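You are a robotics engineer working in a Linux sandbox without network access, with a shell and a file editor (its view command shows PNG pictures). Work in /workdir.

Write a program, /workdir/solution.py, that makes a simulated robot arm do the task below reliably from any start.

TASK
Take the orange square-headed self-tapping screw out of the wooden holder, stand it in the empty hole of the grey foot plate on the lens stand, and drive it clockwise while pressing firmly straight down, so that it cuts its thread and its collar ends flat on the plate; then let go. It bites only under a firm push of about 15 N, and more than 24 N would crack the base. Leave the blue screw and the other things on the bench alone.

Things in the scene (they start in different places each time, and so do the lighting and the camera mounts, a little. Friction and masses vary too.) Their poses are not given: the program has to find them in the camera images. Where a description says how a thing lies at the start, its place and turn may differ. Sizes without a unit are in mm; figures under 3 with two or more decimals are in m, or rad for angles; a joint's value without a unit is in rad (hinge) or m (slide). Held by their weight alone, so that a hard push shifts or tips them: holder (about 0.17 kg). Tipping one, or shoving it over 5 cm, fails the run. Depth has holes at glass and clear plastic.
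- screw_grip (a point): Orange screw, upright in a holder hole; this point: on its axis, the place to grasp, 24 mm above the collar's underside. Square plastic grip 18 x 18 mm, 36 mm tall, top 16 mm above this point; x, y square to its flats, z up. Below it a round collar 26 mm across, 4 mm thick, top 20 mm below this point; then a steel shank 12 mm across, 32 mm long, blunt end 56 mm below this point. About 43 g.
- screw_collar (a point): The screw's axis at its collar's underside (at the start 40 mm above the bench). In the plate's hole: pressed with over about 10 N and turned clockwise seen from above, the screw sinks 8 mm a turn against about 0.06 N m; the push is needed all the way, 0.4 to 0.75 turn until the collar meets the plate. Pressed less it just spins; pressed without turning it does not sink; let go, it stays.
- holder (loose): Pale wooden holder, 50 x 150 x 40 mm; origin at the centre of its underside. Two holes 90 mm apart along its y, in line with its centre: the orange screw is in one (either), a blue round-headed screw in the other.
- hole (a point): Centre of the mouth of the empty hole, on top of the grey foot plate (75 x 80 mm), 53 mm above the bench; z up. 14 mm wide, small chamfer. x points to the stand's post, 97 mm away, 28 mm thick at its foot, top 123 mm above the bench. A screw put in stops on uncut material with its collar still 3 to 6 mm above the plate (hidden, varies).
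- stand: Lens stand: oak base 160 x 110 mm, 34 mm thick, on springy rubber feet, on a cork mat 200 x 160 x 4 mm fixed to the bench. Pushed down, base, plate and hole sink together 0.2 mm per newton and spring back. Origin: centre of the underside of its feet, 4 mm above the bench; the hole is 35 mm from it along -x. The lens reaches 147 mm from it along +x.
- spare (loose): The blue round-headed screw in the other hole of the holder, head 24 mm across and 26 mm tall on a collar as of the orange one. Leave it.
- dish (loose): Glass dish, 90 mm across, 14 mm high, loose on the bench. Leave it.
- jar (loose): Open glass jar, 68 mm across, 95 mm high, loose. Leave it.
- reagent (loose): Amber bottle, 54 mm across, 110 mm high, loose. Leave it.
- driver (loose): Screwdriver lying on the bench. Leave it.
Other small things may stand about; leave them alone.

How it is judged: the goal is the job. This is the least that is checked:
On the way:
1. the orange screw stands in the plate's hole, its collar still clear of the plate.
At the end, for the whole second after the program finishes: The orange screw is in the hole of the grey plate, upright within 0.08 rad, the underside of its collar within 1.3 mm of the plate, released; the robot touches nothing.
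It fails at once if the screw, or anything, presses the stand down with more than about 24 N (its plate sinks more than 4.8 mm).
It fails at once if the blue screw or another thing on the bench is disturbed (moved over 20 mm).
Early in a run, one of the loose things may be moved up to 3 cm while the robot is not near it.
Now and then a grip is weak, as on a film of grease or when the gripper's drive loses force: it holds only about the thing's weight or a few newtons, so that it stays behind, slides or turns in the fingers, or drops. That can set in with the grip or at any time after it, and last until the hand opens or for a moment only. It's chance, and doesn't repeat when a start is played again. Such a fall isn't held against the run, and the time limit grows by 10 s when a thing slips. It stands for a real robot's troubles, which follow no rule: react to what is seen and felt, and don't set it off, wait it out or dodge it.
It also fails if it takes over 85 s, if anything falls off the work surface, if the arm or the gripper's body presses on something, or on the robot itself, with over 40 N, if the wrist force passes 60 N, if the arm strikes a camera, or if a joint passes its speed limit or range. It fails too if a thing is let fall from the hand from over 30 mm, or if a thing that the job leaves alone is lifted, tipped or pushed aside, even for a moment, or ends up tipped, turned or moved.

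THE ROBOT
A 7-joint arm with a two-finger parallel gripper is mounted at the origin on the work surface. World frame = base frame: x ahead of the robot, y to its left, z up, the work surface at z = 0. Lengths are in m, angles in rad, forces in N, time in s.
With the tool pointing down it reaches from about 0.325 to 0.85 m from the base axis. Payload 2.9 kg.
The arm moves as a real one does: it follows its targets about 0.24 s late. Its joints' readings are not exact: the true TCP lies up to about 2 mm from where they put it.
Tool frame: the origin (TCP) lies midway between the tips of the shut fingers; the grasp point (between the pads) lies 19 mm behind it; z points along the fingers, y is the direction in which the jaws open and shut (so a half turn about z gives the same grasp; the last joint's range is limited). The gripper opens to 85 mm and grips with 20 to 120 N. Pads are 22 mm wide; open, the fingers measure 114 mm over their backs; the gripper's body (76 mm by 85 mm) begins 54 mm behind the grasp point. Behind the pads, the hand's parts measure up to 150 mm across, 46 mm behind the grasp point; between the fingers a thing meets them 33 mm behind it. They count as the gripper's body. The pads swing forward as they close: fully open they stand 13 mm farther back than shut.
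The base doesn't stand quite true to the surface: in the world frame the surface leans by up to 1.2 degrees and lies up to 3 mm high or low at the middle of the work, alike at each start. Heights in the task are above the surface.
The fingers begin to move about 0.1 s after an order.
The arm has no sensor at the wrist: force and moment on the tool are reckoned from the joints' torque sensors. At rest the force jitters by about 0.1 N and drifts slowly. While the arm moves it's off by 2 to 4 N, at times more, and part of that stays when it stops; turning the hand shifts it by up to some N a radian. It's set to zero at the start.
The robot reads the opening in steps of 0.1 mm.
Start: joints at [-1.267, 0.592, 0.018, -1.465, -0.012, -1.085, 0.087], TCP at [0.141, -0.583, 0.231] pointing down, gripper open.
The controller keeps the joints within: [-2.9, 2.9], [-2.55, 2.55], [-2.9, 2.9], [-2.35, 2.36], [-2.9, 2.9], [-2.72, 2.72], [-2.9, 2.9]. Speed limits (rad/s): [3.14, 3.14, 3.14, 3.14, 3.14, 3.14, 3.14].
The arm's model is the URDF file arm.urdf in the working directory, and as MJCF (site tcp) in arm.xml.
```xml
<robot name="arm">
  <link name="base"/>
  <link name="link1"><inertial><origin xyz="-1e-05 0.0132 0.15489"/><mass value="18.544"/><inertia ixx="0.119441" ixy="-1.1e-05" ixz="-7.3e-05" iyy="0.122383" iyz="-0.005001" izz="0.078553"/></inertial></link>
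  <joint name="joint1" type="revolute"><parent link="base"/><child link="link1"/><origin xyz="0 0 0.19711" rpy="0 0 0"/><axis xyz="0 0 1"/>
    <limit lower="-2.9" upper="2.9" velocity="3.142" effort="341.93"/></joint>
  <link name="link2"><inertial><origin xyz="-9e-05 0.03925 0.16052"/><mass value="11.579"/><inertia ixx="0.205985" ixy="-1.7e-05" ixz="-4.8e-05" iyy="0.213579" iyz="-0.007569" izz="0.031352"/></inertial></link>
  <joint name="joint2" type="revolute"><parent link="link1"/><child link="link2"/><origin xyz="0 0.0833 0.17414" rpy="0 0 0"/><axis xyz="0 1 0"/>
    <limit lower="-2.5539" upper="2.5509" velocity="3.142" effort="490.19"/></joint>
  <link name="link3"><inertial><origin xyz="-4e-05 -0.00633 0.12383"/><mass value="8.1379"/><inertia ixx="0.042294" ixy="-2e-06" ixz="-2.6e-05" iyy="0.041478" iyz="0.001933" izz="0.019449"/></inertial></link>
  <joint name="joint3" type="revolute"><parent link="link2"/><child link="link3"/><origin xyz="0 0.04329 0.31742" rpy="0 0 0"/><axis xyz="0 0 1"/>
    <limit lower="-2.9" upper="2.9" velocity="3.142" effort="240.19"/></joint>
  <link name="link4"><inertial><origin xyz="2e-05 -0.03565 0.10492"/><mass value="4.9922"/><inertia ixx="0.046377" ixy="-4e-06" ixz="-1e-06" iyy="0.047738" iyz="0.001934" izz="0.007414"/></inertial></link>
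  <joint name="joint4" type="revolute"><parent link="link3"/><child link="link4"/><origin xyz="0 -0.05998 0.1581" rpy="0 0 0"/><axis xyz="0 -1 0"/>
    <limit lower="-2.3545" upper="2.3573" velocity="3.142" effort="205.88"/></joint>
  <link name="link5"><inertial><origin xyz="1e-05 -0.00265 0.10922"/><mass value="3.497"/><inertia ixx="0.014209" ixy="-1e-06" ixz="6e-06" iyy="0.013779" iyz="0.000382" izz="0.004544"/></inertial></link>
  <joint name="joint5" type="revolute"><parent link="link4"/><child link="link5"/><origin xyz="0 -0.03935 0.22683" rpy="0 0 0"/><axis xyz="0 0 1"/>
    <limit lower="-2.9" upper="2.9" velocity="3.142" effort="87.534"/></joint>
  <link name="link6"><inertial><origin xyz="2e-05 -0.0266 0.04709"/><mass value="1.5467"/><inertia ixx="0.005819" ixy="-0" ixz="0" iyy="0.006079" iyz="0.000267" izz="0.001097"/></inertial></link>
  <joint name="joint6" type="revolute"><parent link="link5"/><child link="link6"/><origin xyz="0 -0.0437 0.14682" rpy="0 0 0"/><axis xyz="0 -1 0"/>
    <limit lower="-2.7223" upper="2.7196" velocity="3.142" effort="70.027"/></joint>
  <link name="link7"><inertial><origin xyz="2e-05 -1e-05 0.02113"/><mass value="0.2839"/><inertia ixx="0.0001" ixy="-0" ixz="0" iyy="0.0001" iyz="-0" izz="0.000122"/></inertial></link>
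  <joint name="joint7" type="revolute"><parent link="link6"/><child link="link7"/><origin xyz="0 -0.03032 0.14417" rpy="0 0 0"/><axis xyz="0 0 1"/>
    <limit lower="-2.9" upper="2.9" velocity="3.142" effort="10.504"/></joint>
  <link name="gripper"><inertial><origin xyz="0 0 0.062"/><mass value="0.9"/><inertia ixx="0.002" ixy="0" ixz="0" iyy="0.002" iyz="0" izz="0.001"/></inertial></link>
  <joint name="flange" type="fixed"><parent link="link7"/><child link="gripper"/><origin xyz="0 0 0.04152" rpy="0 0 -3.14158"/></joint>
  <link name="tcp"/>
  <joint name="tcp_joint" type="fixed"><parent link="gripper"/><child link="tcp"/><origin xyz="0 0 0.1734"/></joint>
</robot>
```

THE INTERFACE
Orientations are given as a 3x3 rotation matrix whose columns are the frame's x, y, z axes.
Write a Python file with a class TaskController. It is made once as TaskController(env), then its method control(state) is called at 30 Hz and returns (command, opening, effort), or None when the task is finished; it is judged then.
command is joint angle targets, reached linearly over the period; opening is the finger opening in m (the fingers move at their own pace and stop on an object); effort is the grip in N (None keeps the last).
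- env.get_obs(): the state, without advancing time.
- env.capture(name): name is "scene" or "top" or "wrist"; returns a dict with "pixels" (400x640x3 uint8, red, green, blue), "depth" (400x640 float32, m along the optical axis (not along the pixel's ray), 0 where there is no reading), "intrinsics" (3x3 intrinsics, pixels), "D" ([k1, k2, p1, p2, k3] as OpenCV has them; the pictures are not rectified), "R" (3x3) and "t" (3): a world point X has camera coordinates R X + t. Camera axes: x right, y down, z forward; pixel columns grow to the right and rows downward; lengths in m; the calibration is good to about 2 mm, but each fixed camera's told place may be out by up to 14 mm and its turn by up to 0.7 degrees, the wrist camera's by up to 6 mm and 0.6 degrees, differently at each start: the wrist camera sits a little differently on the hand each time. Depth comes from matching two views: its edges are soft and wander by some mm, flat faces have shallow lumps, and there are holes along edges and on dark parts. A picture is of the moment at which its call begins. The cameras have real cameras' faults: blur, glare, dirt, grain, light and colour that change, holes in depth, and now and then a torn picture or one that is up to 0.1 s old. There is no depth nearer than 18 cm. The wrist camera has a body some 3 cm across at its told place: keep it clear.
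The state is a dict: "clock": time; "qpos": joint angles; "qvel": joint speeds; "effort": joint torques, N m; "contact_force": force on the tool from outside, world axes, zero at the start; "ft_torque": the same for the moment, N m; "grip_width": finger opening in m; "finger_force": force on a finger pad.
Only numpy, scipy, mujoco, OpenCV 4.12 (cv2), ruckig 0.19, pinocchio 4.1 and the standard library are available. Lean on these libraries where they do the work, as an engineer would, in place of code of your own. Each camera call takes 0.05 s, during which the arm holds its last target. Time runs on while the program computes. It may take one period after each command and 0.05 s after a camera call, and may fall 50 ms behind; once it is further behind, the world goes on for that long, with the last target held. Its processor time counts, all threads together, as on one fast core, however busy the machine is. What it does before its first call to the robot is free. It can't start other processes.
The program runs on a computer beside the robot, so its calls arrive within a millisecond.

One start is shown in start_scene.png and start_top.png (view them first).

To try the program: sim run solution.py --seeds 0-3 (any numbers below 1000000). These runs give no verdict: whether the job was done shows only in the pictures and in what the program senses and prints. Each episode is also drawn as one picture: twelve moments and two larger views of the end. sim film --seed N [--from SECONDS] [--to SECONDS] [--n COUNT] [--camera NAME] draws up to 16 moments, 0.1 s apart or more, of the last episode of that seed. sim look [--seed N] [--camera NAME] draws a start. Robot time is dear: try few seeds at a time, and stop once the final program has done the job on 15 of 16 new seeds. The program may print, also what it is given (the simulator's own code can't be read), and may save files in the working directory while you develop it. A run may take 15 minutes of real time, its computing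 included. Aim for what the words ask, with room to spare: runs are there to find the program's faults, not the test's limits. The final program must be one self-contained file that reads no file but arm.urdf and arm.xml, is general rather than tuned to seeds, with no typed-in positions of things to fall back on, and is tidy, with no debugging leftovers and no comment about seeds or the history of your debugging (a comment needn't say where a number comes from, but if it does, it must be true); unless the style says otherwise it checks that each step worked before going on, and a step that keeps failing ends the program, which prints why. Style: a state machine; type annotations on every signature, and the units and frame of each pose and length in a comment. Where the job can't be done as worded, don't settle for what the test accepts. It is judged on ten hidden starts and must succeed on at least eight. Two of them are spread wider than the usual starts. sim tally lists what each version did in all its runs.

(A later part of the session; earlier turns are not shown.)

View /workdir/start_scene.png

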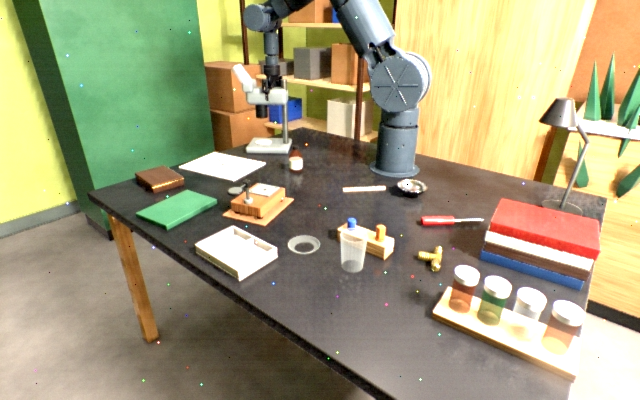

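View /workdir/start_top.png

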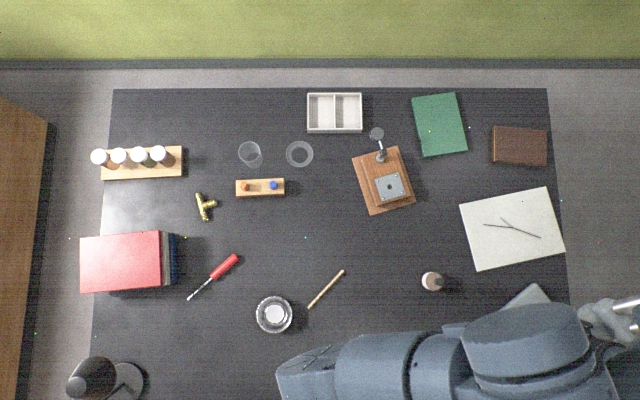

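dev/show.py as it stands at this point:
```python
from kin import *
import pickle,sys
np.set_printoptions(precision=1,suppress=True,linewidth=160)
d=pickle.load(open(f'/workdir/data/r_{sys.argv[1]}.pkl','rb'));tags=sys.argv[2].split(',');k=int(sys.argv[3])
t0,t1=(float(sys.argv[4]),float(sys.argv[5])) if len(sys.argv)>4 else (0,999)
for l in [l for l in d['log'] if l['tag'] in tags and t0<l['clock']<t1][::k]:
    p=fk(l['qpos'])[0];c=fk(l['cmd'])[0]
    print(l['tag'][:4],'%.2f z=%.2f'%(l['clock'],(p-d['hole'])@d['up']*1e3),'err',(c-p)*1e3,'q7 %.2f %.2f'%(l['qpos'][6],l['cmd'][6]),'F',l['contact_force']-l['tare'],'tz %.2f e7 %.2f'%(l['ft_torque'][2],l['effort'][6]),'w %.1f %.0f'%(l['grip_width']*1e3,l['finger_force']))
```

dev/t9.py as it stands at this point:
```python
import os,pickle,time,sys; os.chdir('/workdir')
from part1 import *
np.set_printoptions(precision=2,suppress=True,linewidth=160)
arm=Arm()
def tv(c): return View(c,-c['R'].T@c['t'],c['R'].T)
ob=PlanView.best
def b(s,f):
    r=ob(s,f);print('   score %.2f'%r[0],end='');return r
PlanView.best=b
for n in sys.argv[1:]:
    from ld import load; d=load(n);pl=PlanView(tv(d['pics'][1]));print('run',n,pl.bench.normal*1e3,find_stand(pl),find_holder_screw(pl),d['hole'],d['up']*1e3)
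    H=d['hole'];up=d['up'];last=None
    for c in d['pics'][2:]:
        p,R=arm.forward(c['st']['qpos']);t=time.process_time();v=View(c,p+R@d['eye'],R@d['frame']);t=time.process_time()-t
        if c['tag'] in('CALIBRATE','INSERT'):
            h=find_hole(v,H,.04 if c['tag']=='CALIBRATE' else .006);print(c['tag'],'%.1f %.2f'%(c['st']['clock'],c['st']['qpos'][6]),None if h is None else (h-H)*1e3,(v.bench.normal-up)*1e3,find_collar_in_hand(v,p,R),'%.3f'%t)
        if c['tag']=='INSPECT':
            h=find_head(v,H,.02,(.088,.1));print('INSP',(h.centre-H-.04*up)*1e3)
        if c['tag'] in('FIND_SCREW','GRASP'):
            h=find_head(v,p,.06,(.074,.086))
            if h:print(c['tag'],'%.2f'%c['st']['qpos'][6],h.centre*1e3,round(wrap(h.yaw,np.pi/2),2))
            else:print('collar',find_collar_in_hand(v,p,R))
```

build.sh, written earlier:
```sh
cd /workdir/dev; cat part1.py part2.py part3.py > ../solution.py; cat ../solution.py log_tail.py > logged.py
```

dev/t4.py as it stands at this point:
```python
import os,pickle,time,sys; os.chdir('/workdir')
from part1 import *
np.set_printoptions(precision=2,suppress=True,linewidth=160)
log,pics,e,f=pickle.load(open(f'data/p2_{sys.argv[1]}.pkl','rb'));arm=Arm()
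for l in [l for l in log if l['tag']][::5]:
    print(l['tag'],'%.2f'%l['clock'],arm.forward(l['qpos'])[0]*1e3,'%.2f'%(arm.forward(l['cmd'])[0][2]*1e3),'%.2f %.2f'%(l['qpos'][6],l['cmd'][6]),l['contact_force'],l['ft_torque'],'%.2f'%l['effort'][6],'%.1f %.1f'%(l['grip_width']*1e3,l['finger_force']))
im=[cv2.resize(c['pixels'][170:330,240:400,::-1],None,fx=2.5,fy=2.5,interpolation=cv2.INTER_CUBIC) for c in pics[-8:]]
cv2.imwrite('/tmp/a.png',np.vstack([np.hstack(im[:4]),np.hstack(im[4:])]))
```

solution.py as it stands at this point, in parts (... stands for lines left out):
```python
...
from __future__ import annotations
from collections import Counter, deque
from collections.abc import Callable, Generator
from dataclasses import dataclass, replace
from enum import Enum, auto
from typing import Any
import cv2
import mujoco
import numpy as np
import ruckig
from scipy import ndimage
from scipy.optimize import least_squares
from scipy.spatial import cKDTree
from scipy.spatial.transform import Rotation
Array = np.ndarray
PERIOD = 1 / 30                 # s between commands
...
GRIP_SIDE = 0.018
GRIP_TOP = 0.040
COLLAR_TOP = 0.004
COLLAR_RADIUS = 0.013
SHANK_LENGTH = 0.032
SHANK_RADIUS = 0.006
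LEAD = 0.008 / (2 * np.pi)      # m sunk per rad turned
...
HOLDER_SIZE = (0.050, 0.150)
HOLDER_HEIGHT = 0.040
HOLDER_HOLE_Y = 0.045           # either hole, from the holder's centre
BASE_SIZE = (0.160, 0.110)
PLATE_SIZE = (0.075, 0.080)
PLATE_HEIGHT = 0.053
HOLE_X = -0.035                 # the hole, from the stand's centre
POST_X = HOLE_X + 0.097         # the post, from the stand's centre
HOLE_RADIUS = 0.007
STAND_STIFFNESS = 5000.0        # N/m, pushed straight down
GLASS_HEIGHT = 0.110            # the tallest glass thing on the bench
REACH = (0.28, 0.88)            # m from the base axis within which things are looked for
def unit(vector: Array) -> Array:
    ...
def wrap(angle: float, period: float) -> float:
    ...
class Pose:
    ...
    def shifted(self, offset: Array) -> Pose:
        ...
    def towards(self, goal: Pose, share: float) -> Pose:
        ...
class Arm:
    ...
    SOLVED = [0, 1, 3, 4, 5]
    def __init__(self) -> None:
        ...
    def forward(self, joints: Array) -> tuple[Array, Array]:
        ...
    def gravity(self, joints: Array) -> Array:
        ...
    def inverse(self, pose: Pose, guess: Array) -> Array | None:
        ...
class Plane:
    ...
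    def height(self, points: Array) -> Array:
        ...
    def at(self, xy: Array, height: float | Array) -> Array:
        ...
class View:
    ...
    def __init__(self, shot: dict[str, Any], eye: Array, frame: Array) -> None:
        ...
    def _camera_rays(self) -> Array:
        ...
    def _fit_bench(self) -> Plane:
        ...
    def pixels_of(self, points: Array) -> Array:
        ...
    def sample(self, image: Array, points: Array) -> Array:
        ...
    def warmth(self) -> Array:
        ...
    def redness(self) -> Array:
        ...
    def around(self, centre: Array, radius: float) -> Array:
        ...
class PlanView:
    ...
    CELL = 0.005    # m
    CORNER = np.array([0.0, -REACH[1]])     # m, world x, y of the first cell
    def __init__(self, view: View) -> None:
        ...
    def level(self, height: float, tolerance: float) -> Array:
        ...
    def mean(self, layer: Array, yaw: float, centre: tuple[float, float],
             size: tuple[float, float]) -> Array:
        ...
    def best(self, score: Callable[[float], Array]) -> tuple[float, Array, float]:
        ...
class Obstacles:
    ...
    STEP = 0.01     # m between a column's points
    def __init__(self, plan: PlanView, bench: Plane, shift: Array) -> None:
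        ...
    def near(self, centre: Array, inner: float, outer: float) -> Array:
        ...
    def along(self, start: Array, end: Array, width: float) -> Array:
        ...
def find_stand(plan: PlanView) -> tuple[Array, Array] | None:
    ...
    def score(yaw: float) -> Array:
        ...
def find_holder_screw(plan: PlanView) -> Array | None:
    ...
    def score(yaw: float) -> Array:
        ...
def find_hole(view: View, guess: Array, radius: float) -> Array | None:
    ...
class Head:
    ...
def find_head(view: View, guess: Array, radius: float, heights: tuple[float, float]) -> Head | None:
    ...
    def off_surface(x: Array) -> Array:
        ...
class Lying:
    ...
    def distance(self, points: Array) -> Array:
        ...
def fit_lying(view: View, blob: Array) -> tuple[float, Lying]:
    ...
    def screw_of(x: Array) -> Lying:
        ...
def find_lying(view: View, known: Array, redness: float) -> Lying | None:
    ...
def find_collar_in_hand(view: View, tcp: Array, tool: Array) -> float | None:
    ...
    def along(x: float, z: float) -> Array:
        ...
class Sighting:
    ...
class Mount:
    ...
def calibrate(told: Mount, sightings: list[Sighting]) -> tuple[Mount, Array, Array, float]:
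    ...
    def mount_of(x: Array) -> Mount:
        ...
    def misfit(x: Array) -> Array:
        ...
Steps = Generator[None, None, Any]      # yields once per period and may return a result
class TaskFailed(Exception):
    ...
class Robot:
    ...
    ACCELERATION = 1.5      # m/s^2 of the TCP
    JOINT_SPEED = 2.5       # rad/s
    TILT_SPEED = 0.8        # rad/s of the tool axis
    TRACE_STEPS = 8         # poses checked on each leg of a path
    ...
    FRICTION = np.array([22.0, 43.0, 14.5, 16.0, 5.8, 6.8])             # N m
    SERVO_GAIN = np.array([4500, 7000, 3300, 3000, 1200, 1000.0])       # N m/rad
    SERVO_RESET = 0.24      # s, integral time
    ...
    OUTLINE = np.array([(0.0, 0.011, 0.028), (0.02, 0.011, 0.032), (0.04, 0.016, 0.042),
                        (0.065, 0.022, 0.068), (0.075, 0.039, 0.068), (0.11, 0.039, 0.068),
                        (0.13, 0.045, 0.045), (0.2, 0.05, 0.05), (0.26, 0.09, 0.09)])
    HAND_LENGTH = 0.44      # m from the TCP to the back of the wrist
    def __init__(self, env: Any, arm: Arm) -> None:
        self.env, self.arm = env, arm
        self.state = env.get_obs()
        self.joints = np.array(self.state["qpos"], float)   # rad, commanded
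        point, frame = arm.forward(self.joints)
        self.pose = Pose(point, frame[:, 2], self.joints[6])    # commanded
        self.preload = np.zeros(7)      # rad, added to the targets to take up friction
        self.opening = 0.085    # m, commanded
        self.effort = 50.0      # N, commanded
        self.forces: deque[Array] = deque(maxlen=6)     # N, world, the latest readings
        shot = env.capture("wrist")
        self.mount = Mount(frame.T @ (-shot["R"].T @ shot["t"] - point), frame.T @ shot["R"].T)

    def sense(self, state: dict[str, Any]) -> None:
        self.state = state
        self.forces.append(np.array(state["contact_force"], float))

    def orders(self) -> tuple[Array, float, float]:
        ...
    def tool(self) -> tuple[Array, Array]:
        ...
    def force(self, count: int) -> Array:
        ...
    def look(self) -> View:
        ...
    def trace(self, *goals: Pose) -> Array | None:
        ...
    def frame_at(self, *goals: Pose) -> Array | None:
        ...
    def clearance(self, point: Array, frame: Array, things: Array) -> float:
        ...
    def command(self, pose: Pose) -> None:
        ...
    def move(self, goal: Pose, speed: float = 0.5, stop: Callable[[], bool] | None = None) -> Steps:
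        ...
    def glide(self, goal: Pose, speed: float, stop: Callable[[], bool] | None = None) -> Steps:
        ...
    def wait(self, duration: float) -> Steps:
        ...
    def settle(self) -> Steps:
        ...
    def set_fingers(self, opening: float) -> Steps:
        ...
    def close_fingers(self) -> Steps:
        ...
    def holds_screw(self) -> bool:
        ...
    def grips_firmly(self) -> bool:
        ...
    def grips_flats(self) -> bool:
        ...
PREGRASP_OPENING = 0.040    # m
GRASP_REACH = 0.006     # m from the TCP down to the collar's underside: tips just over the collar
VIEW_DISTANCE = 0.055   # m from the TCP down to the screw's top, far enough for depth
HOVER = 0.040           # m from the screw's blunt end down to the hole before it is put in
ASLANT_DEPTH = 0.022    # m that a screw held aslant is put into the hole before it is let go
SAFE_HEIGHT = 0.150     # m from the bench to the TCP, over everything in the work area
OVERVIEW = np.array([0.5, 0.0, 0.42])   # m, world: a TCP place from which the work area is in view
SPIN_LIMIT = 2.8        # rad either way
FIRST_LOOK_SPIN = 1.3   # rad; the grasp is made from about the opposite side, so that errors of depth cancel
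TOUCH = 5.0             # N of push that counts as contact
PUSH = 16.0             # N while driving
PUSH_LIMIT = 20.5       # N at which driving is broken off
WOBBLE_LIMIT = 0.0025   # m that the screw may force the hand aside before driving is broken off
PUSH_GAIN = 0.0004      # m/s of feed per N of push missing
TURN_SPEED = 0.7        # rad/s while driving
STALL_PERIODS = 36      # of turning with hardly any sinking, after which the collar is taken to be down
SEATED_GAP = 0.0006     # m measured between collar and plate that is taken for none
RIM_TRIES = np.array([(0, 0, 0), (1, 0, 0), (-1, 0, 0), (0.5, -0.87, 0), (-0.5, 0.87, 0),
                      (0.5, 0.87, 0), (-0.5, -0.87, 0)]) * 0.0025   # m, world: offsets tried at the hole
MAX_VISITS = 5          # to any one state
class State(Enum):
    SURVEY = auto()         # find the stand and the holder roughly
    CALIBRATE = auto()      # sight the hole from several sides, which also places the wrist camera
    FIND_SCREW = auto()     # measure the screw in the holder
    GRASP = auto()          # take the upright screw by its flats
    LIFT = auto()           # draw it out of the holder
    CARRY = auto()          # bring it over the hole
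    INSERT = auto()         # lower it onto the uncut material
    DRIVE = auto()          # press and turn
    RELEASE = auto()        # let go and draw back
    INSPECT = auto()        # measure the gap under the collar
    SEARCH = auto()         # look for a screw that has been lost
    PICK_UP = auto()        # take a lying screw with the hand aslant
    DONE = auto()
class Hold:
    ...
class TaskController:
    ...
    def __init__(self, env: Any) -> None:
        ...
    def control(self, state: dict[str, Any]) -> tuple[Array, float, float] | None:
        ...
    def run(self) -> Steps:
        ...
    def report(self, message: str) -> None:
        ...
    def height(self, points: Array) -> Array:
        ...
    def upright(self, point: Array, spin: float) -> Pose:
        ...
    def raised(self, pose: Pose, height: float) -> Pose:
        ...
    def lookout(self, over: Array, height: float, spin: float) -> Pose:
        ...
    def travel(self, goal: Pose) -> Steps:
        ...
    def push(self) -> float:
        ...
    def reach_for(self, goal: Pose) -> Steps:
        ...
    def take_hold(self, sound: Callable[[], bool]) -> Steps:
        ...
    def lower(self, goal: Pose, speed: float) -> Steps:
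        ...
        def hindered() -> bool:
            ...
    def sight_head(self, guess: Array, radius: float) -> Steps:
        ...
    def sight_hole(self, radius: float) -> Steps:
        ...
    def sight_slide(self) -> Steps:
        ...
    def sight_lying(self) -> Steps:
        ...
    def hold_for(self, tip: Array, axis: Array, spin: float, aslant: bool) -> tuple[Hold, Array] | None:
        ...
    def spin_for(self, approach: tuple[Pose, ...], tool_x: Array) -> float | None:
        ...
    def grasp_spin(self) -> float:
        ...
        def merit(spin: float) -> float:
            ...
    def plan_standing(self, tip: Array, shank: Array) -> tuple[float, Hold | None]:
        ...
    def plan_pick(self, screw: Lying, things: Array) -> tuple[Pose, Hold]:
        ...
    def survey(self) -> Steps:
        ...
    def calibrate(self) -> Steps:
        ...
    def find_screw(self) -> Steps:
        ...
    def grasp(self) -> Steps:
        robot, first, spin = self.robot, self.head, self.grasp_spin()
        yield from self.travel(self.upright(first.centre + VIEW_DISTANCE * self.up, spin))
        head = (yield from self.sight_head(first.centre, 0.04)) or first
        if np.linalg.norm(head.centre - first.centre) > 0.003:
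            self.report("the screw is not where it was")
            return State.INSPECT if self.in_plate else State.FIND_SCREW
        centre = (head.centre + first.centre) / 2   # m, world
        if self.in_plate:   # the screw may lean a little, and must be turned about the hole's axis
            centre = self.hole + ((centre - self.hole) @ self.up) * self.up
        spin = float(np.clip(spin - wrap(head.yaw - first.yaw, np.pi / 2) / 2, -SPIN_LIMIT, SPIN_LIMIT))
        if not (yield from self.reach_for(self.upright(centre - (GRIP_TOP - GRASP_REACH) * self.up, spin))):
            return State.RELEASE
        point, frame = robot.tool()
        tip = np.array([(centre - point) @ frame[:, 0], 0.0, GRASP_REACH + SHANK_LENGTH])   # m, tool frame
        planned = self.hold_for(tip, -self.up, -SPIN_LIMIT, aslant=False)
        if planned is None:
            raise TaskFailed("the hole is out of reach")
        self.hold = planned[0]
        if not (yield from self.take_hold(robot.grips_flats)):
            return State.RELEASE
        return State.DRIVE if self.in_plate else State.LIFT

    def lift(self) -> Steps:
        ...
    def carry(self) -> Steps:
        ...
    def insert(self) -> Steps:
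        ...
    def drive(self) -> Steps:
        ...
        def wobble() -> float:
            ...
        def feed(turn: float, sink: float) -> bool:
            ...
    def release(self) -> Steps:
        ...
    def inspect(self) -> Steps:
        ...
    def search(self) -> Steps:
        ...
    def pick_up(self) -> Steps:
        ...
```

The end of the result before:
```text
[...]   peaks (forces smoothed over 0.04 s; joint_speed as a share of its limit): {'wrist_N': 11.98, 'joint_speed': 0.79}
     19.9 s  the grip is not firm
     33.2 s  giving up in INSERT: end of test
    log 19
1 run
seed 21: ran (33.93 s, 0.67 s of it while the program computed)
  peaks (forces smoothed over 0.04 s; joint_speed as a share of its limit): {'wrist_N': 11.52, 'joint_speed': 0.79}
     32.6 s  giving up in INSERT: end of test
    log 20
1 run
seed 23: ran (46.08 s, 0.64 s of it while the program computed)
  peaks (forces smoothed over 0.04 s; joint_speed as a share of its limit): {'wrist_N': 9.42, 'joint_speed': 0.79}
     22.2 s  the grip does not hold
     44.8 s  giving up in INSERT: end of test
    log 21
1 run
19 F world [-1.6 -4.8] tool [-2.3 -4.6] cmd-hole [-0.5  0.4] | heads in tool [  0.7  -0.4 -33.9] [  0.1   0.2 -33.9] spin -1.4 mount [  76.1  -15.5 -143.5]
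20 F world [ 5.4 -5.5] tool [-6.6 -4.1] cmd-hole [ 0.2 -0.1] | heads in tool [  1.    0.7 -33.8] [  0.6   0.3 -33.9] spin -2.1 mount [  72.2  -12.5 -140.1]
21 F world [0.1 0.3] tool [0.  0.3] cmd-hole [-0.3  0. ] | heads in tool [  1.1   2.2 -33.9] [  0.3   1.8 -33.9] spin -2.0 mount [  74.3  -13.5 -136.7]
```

```bash
cd /workdir/dev; python3 show.py 20 GRASP,LIFT 2 17.5 22 | cut -c1-90 | awk 'NR%2'; python3 show.py 20 INSERT 8 | cut -c1-90; python3 t9.py 20 | grep -E "CALIB|INSERT|FIND|GRASP" | cut -c1-70
```

```text
GRAS 17.52 z=83.18 err [-0.3  0.7 -0.6] q7 -2.09 -2.10 F [0.4 0.1 0.2] tz 0.08 e7 -0.70 w 
GRAS 17.65 z=82.86 err [-0.2  0.7 -0.3] q7 -2.10 -2.10 F [0.5 0.3 0.3] tz 0.09 e7 -0.73 w 
GRAS 17.78 z=82.66 err [-0.1  0.7 -0.1] q7 -2.10 -2.10 F [0.4 0.4 0.2] tz 0.10 e7 -0.69 w 
GRAS 17.92 z=82.57 err [0.1 0.  0. ] q7 -2.10 -2.10 F [-0.1  0.3 -0.1] tz 0.02 e7 -0.78 w 
GRAS 18.10 z=82.52 err [ 0.2 -0.1  0.1] q7 -2.10 -2.10 F [ 0.3  0.1 -0.1] tz 0.08 e7 -0.73
GRAS 18.33 z=82.50 err [ 0.2 -0.2 -1.9] q7 -2.10 -2.10 F [-0.1 -0.2  0. ] tz 0.04 e7 -0.76
GRAS 18.47 z=82.42 err [  0.2  -0.5 -17.7] q7 -2.10 -2.10 F [-0.1 -0.5  0.2] tz 0.04 e7 -0
GRAS 18.60 z=77.97 err [ -0.8  -1.6 -32.8] q7 -2.10 -2.11 F [-0.1 -0.2  1.3] tz -0.01 e7 -
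GRAS 18.73 z=62.37 err [  0.1  -2.  -28.4] q7 -2.10 -2.11 F [0.8 0.8 1.5] tz 0.22 e7 -0.59
GRAS 18.87 z=44.57 err [  1.1  -0.1 -11.5] q7 -2.11 -2.11 F [-0.6 -0.8  1. ] tz -0.09 e7 -
GRAS 19.00 z=35.77 err [ 1.3  0.3 -8.8] q7 -2.11 -2.11 F [-0.6 -1.8  1.1] tz -0.15 e7 -0.9
GRAS 19.13 z=32.98 err [ -0.4  -0.5 -12.5] q7 -2.11 -2.11 F [-0.2 -1.5  0.7] tz -0.07 e7 -
GRAS 19.27 z=27.56 err [ -0.5  -0.7 -13.6] q7 -2.11 -2.11 F [ 0.4 -1.3  0.4] tz 0.03 e7 -0
GRAS 19.40 z=20.49 err [  0.   -0.6 -13. ] q7 -2.11 -2.11 F [ 1.2 -1.1  1.7] tz 0.22 e7 -0
GRAS 19.53 z=13.72 err [  0.2  -0.7 -12.7] q7 -2.11 -2.11 F [ 1.  -0.7  1.9] tz 0.18 e7 -0
GRAS 19.67 z=7.28 err [  0.2  -0.9 -12.6] q7 -2.11 -2.11 F [ 0.8 -2.2  1.2] tz 0.08 e7 -0.
GRAS 19.80 z=0.85 err [ 0.2 -0.9 -7.2] q7 -2.11 -2.11 F [ 1.5 -1.1  2. ] tz 0.25 e7 -0.56 
GRAS 19.93 z=-4.28 err [ 0.6 -0.8 -2.1] q7 -2.11 -2.11 F [ 1.1 -1.7  0.3] tz 0.15 e7 -0.64
GRAS 20.07 z=-5.80 err [ 0.4 -0.9 -0.6] q7 -2.11 -2.11 F [ 1.  -1.6  0.8] tz 0.13 e7 -0.70
GRAS 20.20 z=-5.88 err [-0.  -1.  -0.5] q7 -2.11 -2.11 F [ 0.7 -1.6  1. ] tz 0.09 e7 -0.73
GRAS 20.33 z=-6.07 err [ 0.  -1.  -0.3] q7 -2.11 -2.11 F [ 0.6 -1.8  0.6] tz 0.05 e7 -0.73
GRAS 20.47 z=-6.33 err [ 0.1 -1.  -0.1] q7 -2.11 -2.11 F [ 0.4 -1.9  0.6] tz 0.02 e7 -0.79
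GRAS 20.60 z=-6.46 err [ 0.  -0.5  0.1] q7 -2.11 -2.11 F [ 0.8 -2.   0.5] tz 0.05 e7 -0.75
GRAS 20.73 z=-6.52 err [-0.  -0.2  0.1] q7 -2.11 -2.11 F [ 0.5 -1.7  0.4] tz 0.03 e7 -0.78
GRAS 20.87 z=-6.52 err [-0.1 -0.1  0.1] q7 -2.11 -2.11 F [-0.1 -0.1  0.2] tz 0.04 e7 -0.78
GRAS 21.00 z=-6.51 err [-0.1  0.   0.1] q7 -2.11 -2.11 F [0.  0.5 0.1] tz 0.05 e7 -0.76 w 
GRAS 21.13 z=-6.33 err [-0.3  1.  -0.1] q7 -2.11 -2.11 F [0.3 0.6 0.5] tz 0.12 e7 -0.68 w 
GRAS 21.27 z=-6.23 err [-0.4  0.8 -0.2] q7 -2.11 -2.11 F [0.3 1.  3. ] tz 0.17 e7 -0.66 w 
GRAS 21.40 z=-6.22 err [-0.4  0.8 -0.2] q7 -2.11 -2.11 F [0.2 0.9 2.3] tz 0.13 e7 -0.67 w 
GRAS 21.53 z=-6.22 err [-0.4  0.8 -0.2] q7 -2.11 -2.11 F [0.2 1.  2.2] tz 0.13 e7 -0.68 w 
LIFT 21.67 z=-6.22 err [-0.4  0.8  1.4] q7 -2.11 -2.11 F [0.1 1.  2.3] tz 0.14 e7 -0.67 w 
LIFT 21.80 z=-6.22 err [-0.5  0.9  6.5] q7 -2.11 -2.11 F [0.1 1.  2.3] tz 0.13 e7 -0.67 w 
LIFT 21.93 z=-6.04 err [-0.1  1.1 11.4] q7 -2.11 -2.11 F [ 0.5  0.7 -1.2] tz 0.11 e7 -0.69
INSE 26.50 z=77.97 err [-0.  -0.3  0. ] q7 -2.80 -2.80 F [-0.8  0.5 -0.5] tz -0.14 e7 -0.9
INSE 26.97 z=77.95 err [ 0.  -0.4 -5.5] q7 -2.80 -2.80 F [-0.1  0.1 -0. ] tz -0.12 e7 -0.9
INSE 27.23 z=71.26 err [ -0.2  -0.5 -14.4] q7 -2.80 -2.80 F [ 0.5 -0.2  0.9] tz -0.08 e7 -
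INSE 27.50 z=56.29 err [  0.1  -0.1 -11.8] q7 -2.80 -2.80 F [-0.1 -0.8 -0. ] tz -0.24 e7 -
INSE 27.77 z=45.73 err [ 0.4 -0.1 -1.3] q7 -2.80 -2.80 F [-1.2 -0.2 -1.1] tz -0.35 e7 -1.1
INSE 28.03 z=45.01 err [-0.3 -0.1 -0.5] q7 -2.80 -2.80 F [-1.3 -0.7 -1.2] tz -0.37 e7 -1.1
INSE 28.30 z=44.55 err [-0.1 -0.1 -0.4] q7 -2.80 -2.80 F [ 0.3 -0.  -0. ] tz -0.31 e7 -1.0
INSE 28.57 z=43.90 err [-0.1 -0.2 -2. ] q7 -2.80 -2.80 F [ 0.1 -0.1 -0. ] tz -0.34 e7 -1.1
INSE 28.83 z=41.79 err [-0.  -0.2 -2.1] q7 -2.80 -2.80 F [ 0.6 -0.5 -0.3] tz -0.32 e7 -1.1
INSE 29.10 z=39.64 err [-0.  -0.2 -2.1] q7 -2.80 -2.80 F [ 1.3 -1.  -0. ] tz -0.29 e7 -1.0
INSE 29.37 z=37.45 err [-0.1 -0.3 -2.2] q7 -2.80 -2.80 F [ 1.6 -0.6  0.3] tz -0.20 e7 -0.9
INSE 29.63 z=35.35 err [-0.4 -0.2 -2.3] q7 -2.80 -2.80 F [ 2.8 -1.3  1.2] tz -0.13 e7 -0.9
INSE 29.90 z=33.34 err [-0.5 -0.1 -2.8] q7 -2.80 -2.80 F [ 3.7 -2.6  0.9] tz -0.13 e7 -0.8
INSE 30.17 z=30.46 err [-0.5  0.1 -4. ] q7 -2.80 -2.80 F [ 4.4 -3.7  1.2] tz -0.02 e7 -0.7
INSE 30.43 z=26.55 err [-0.6  0.1 -4.1] q7 -2.80 -2.80 F [ 4.6 -4.1  1.5] tz -0.02 e7 -0.7
INSE 30.70 z=22.56 err [-0.6  0.1 -4.1] q7 -2.80 -2.80 F [ 4.7 -5.1  1.4] tz -0.09 e7 -0.8
INSE 30.97 z=18.57 err [-0.7  0.1 -2.4] q7 -2.80 -2.80 F [ 6.  -5.6  1.3] tz 0.06 e7 -0.72
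INSE 31.23 z=16.18 err [-0.7  0.1 -2. ] q7 -2.80 -2.80 F [ 5.9 -6.1  2. ] tz 0.01 e7 -0.75
INSE 31.50 z=14.22 err [-0.7  0.1 -2. ] q7 -2.80 -2.80 F [ 5.1 -5.6  1.3] tz -0.02 e7 -0.7
INSE 31.77 z=12.24 err [-0.8  0.  -2. ] q7 -2.80 -2.80 F [ 4.7 -6.6  1.7] tz -0.18 e7 -0.9
INSE 32.03 z=10.26 err [-0.8  0.  -2. ] q7 -2.80 -2.80 F [ 4.5 -7.2  2.3] tz -0.24 e7 -1.0
INSE 32.30 z=8.62 err [-0.9  0.1 -1. ] q7 -2.80 -2.80 F [ 3.6 -6.2  9.7] tz -0.18 e7 -0.95
CALIBRATE 4.9 -2.10 [0.79 0.22 0.5 ] [-0.19  0.59 -0.01] 0.004 0.033
CALIBRATE 5.0 -2.10 [0.93 0.2  0.5 ] [-0.03  0.47 -0.01] 0.004 0.048
CALIBRATE 6.9 -2.10 [-0.11  0.12  0.01] [ 0.01 -0.1   0.  ] None 0.031
CALIBRATE 7.0 -2.10 [-0.06  0.11 -0.02] [ 0.22 -0.09  0.  ] None 0.031
CALIBRATE 9.7 -0.00 [-0.09  0.01 -0.03] [ 0.06  0.22 -0.  ] None 0.031
CALIBRATE 9.8 -0.00 [-0.12  0.02  0.  ] [-0.13  0.21 -0.  ] None 0.031
CALIBRATE 12.5 2.10 [ 0.03 -0.11 -0.02] [0.29 0.08 0.  ] 0.00800000000
CALIBRATE 12.6 2.10 [-0.06 -0.18 -0.01] [ 0.04 -0.22  0.  ] None 0.031
FIND_SCREW 1.30 [586.2  185.93  78.68] -0.64
FIND_SCREW 1.30 [586.64 186.77  78.66] -0.6
FIND_SCREW 1.30 [586.77 186.6   78.65] -0.61
GRASP -2.10 [586.77 186.03  78.78] -0.61
GRASP -2.10 [586.75 186.03  78.65] -0.59
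GRASP -2.10 [586.65 186.17  78.71] -0.58
INSERT 26.5 -2.80 [-0.15 -0.01 -0.02] [-0.22 -0.1  -0.  ] 0.0095000000
INSERT 26.6 -2.80 [-0.21 -0.01 -0.05] [ 0.45 -0.31  0.01] 0.0095000000
INSERT 26.7 -2.80 [-0.21  0.03  0.  ] [-0.2  -0.06 -0.  ] 0.0095000000
INSERT 26.8 -2.80 [-0.17 -0.04 -0.02] [0.28 0.05 0.  ] 0.0095000000000
INSERT 32.5 -2.80 None [ 0.25 -0.01  0.  ] 0.008500000000000004 0.018
INSERT 32.5 -2.80 None [-0.51  0.42 -0.01] 0.008500000000000004 0.029
```

```bash
cd /workdir/dev; python3 - <<'E'
s=open('part3.py').read()
def rep(a,b):
    global s
    assert s.count(a)==1,(a,s.count(a))
    s=s.replace(a,b)
rep('''        point, frame = robot.tool()
        tip = np.array([(centre''','''        if not (yield from self.take_hold(robot.grips_flats)):
            return State.RELEASE
        point, frame = robot.arm.forward(robot.joints_at_touch)
        tip = np.array([(centre''')
rep('''        self.hold = planned[0]
        if not (yield from self.take_hold(robot.grips_flats)):
            return State.RELEASE
''','''        self.hold = planned[0]
''')
open('part3.py','w').write(s)
s=open('part2.py').read()
rep('''        self.preload = np.zeros(7) ''','''        self.joints_at_touch = self.joints      # rad, measured just before the pads last closed on a thing
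        self.preload = np.zeros(7) ''')
rep('''        self.state = state
''','''        self.state = state
        if state["finger_force"] < 0.5:
            self.joints_at_touch = np.array(state["qpos"], float)
''')
open('part2.py','w').write(s)
E
sh build.sh; cd ..; awk 'length>120{print FNR": "length}' solution.py; sim run solution.py --seeds 200-207 | grep -vE " s  [A-Z_]+$|printed|drawn"
```

```text
seed 200: ran (43.05 s, 0.65 s of it while the program computed)
  peaks (forces smoothed over 0.04 s; joint_speed as a share of its limit): {'wrist_N': 16.41, 'joint_speed': 0.79}
     41.7 s  the collar is 0.0 mm over the plate
     41.7 s  the screw is seated and released
seed 201: ran (42.31 s, 0.64 s of it while the program computed)
  peaks (forces smoothed over 0.04 s; joint_speed as a share of its limit): {'wrist_N': 16.98, 'joint_speed': 0.79}
     41.0 s  the collar is 0.2 mm over the plate
     41.0 s  the screw is seated and released
seed 202: ran (43.54 s, 0.64 s of it while the program computed)
  peaks (forces smoothed over 0.04 s; joint_speed as a share of its limit): {'wrist_N': 18.74, 'joint_speed': 0.79}
     42.2 s  the collar is 0.3 mm over the plate
     42.2 s  the screw is seated and released
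seed 203: ran (44.64 s, 0.64 s of it while the program computed)
  peaks (forces smoothed over 0.04 s; joint_speed as a share of its limit): {'wrist_N': 19.21, 'joint_speed': 0.79}
     43.3 s  the collar is 0.3 mm over the plate
     43.3 s  the screw is seated and released
seed 204: ran (56.78 s, 0.61 s of it while the program computed)
  peaks (forces smoothed over 0.04 s; joint_speed as a share of its limit): {'wrist_N': 18.85, 'joint_speed': 0.8}
     21.4 s  the grip does not hold
     55.4 s  the collar is 0.4 mm over the plate
     55.4 s  the screw is seated and released
seed 205: ran (42.73 s, 0.68 s of it while the program computed)
  peaks (forces smoothed over 0.04 s; joint_speed as a share of its limit): {'wrist_N': 18.22, 'joint_speed': 0.79}
     41.4 s  the collar is 0.3 mm over the plate
     41.4 s  the screw is seated and released
seed 206: ran (54.02 s, 0.67 s of it while the program computed)
  peaks (forces smoothed over 0.04 s; joint_speed as a share of its limit): {'wrist_N': 16.5, 'joint_speed': 0.79}
     33.6 s  the screw is in the hole but needs a new grip
     36.6 s  the collar is 5.4 mm over the plate
     52.7 s  the collar is 0.5 mm over the plate
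     52.7 s  the screw is seated and released
seed 207: ran (42.64 s, 0.68 s of it while the program computed)
  peaks (forces smoothed over 0.04 s; joint_speed as a share of its limit): {'wrist_N': 16.89, 'joint_speed': 0.8}
     41.3 s  the collar is 0.2 mm over the plate
     41.3 s  the screw is seated and released
8 run
```

```bash
cd /workdir; sim run solution.py --seeds 208-215 | grep -vE " s  [A-Z_]+$|printed"; sim tally
```

```text
seed 208: ran (42.0 s, 0.67 s of it while the program computed)
  peaks (forces smoothed over 0.04 s; joint_speed as a share of its limit): {'wrist_N': 17.71, 'joint_speed': 0.79}
     40.6 s  the collar is 0.3 mm over the plate
     40.6 s  the screw is seated and released
seed 209: ran (44.75 s, 0.68 s of it while the program computed)
  peaks (forces smoothed over 0.04 s; joint_speed as a share of its limit): {'wrist_N': 17.05, 'joint_speed': 0.79}
     43.4 s  the collar is 0.3 mm over the plate
     43.4 s  the screw is seated and released
seed 210: ran (59.19 s, 0.68 s of it while the program computed)
  peaks (forces smoothed over 0.04 s; joint_speed as a share of its limit): {'wrist_N': 19.0, 'joint_speed': 0.79}
     41.4 s  the collar is 0.6 mm over the plate
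     57.8 s  the collar is 0.5 mm over the plate
     57.8 s  the screw is seated and released
seed 211: ran (42.69 s, 0.66 s of it while the program computed)
  peaks (forces smoothed over 0.04 s; joint_speed as a share of its limit): {'wrist_N': 17.35, 'joint_speed': 0.79}
     19.4 s  the grip is not firm
     41.3 s  the collar is 0.4 mm over the plate
     41.3 s  the screw is seated and released
seed 212: ran (45.83 s, 0.66 s of it while the program computed)
  peaks (forces smoothed over 0.04 s; joint_speed as a share of its limit): {'wrist_N': 17.53, 'joint_speed': 0.79}
     20.2 s  the grip is not firm
     44.5 s  the collar is 0.3 mm over the plate
     44.5 s  the screw is seated and released
seed 213: ran (42.95 s, 0.65 s of it while the program computed)
  peaks (forces smoothed over 0.04 s; joint_speed as a share of its limit): {'wrist_N': 17.11, 'joint_speed': 0.79}
     41.6 s  the collar is 0.2 mm over the plate
     41.6 s  the screw is seated and released
seed 214: ran (45.13 s, 0.67 s of it while the program computed)
  peaks (forces smoothed over 0.04 s; joint_speed as a share of its limit): {'wrist_N': 18.29, 'joint_speed': 0.79}
     43.8 s  the collar is 0.3 mm over the plate
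     43.8 s  the screw is seated and released
seed 215: ran (44.5 s, 0.63 s of it while the program computed)
  peaks (forces smoothed over 0.04 s; joint_speed as a share of its limit): {'wrist_N': 17.87, 'joint_speed': 0.8}
     43.1 s  the collar is 0.3 mm over the plate
     43.1 s  the screw is seated and released
seed 208 drawn, picture: /workdir/pics/film_54_208.png
seed 209 drawn, picture: /workdir/pics/film_54_209.png
seed 210 drawn, picture: /workdir/pics/film_54_210.png
seed 211 drawn, picture: /workdir/pics/film_54_211.png
seed 212 drawn, picture: /workdir/pics/film_54_212.png
seed 213 drawn, picture: /workdir/pics/film_54_213.png
seed 214 drawn, picture: /workdir/pics/film_54_214.png
seed 215 drawn, picture: /workdir/pics/film_54_215.png
8 run
versions 1-3: 5 runs
version 4, dev/p2.py: 1 runs, on seeds 2; peak wrist force 14 N, highest fall 0 mm, largest shift of a thing to be left alone 5 mm
version 5, dev/logged.py: 1 runs, on seeds 2; peak wrist force 19 N, highest fall 0 mm, largest shift of a thing to be left alone 0 mm
version 6, dev/logged.py: 4 runs, on seeds 10-13; peak wrist force 19 N, highest fall 0 mm, largest shift of a thing to be left alone 0 mm
version 7, dev/drop.py: 2 runs, on seeds 3,11; peak wrist force 19 N, highest fall 9 mm, largest shift of a thing to be left alone 0 mm
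version 8, dev/drop.py: 3 runs, on seeds 3-4,11; peak wrist force 22 N, highest fall 87 mm, largest shift of a thing to be left alone 0 mm
version 9, dev/logged.py: 6 runs, on seeds 20-25; peak wrist force 20 N, highest fall 0 mm, largest shift of a thing to be left alone 0 mm
version 10, dev/drop.py: 3 runs, on seeds 4-6; peak wrist force 18 N, highest fall 75 mm, largest shift of a thing to be left alone 0 mm
version 11, dev/rim.py: 1 runs, on seeds 7; peak wrist force 28 N, highest fall 0 mm, largest shift of a thing to be left alone 0 mm
version 12, solution.py: 8 runs, on seeds 100-107; peak wrist force 18 N, highest fall 0 mm, largest shift of a thing to be left alone 0 mm
version 13, dev/ins.py: 1 runs, on seeds 103; peak wrist force 11 N, highest fall 0 mm, largest shift of a thing to be left alone 0 mm
version 14, dev/ins.py: 3 runs, on seeds 21,23,103; peak wrist force 12 N, highest fall 1 mm, largest shift of a thing to be left alone 0 mm
version 15, solution.py as it stands: 16 runs, on seeds 200-215; peak wrist force 19 N, highest fall 1 mm, largest shift of a thing to be left alone 0 mm
```

```bash
cd /workdir; python3 - <<'E'
import cv2,glob,numpy as np,ast,re
ims=[]
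for s in range(200,216):
    im=cv2.imread(glob.glob(f'pics/film_*_{s}.png')[0]);w=im[675:,:600][150:330,210:410]
    w=cv2.resize(w,None,fx=2,fy=2,interpolation=cv2.INTER_CUBIC);cv2.putText(w,str(s),(5,25),0,.8,(0,255,255),2);ims.append(w)
cv2.imwrite('/tmp/a.png',np.vstack([np.hstack(ims[i:i+4]) for i in range(0,16,4)]))
src=open('solution.py').read();t=ast.parse(src)
for f in ast.walk(t):
    if isinstance(f,ast.FunctionDef):
        if f.returns is None or any(a.annotation is None and a.arg!='self' for a in f.args.args):print('unannotated',f.name)
        if len(re.findall(r'\b'+f.name+r'\b',src,re.I))<2:print('unused',f.name)
for n in set(re.findall(r'^\s*([A-Z_]{3,}) =',src,re.M)):
    if len(re.findall(r'\b'+n+r'\b',src))<2:print('unused',n)
print(re.findall(r'.*(?:seed|debug|pickle|open\().*',src,re.I))
E
```

View /tmp/a.png

```text
unused control
unused PLATE_SIZE
[]
```

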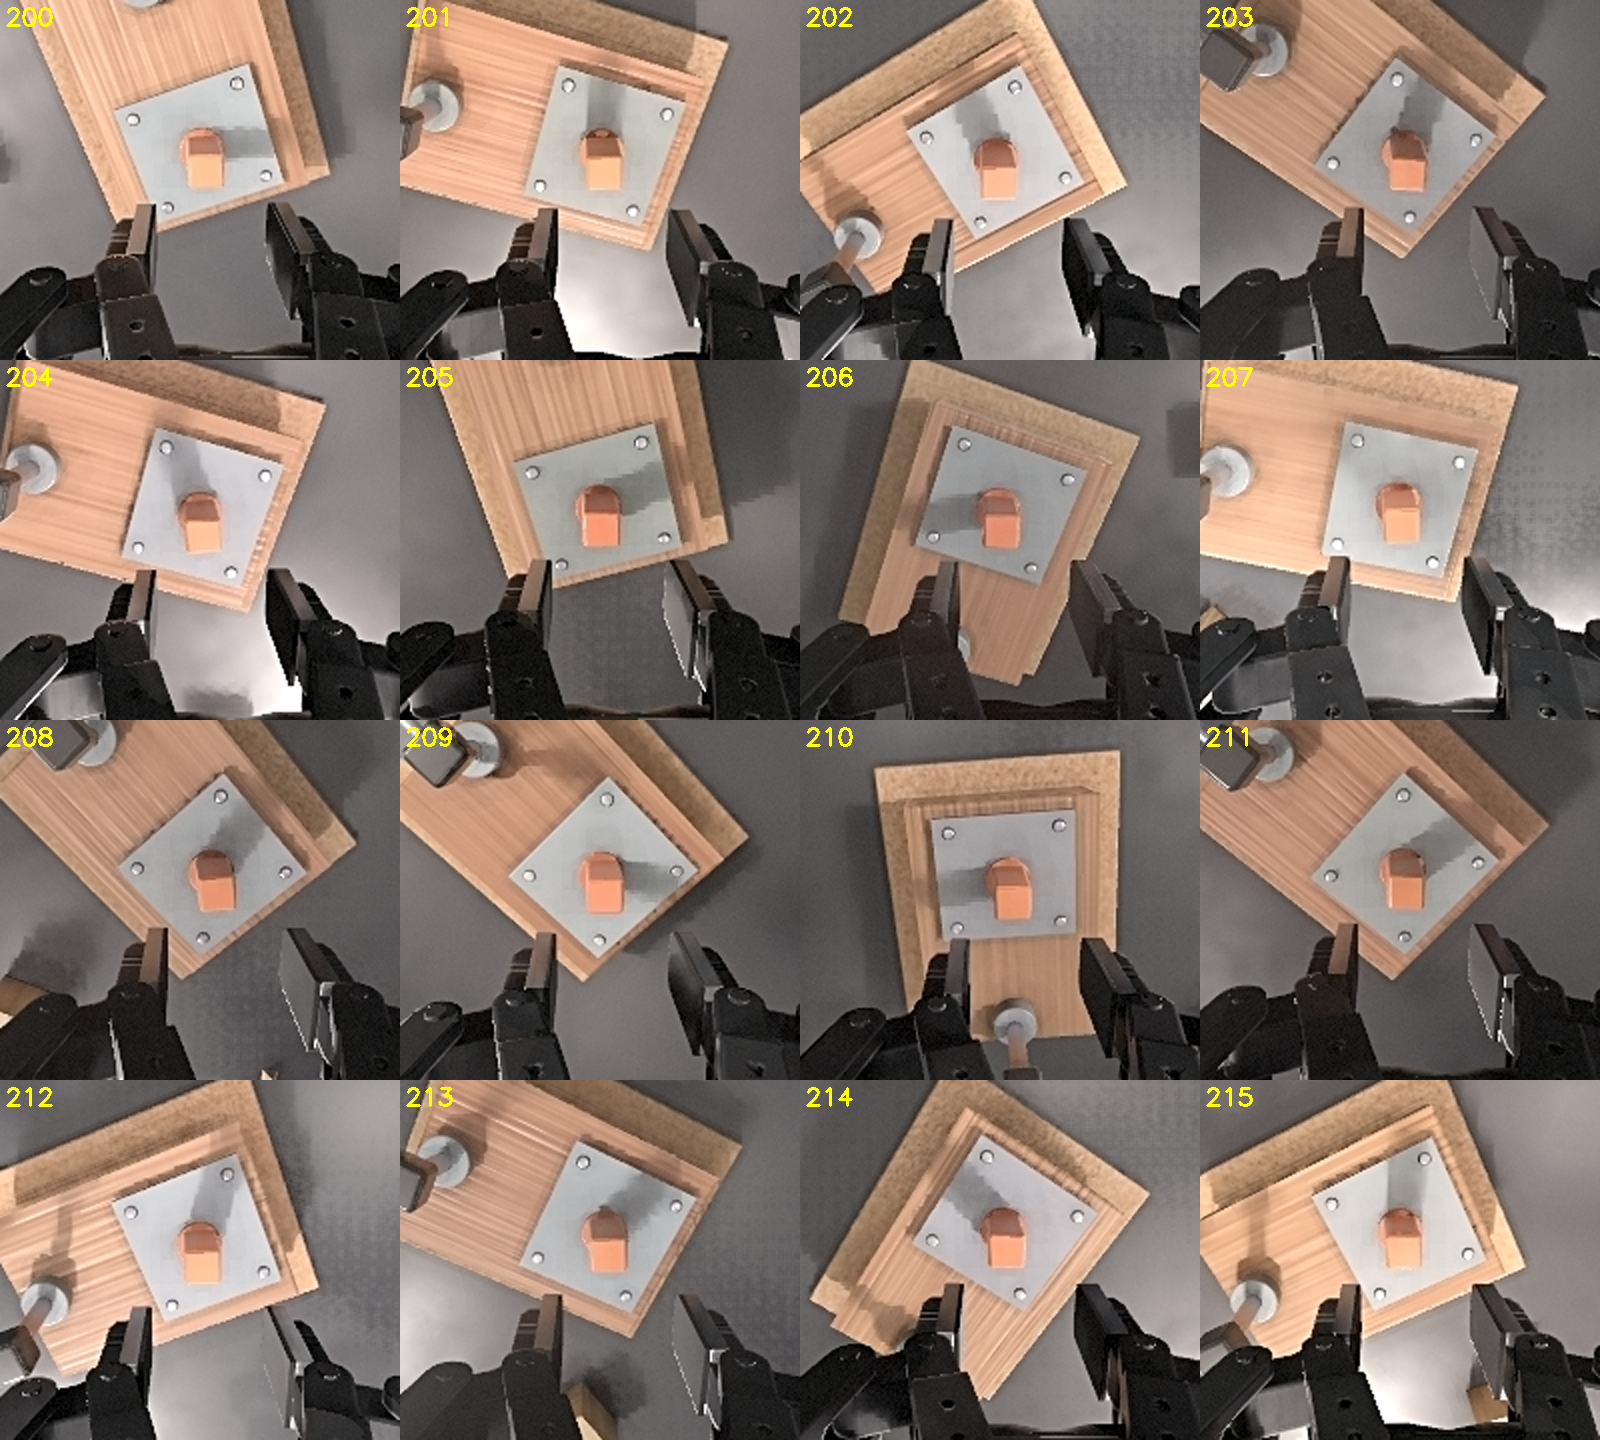

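```bash
cd /workdir; sed -i '/^PLATE_SIZE = /d' solution.py && python3 -c "import solution; solution.Arm(); print('ok')"; grep -c PLATE_SIZE solution.py; rm -rf data dev __pycache__; ls
```

```text
ok
0
arm.urdf
arm.xml
pics
solution.py
start_scene.png
start_top.png
```

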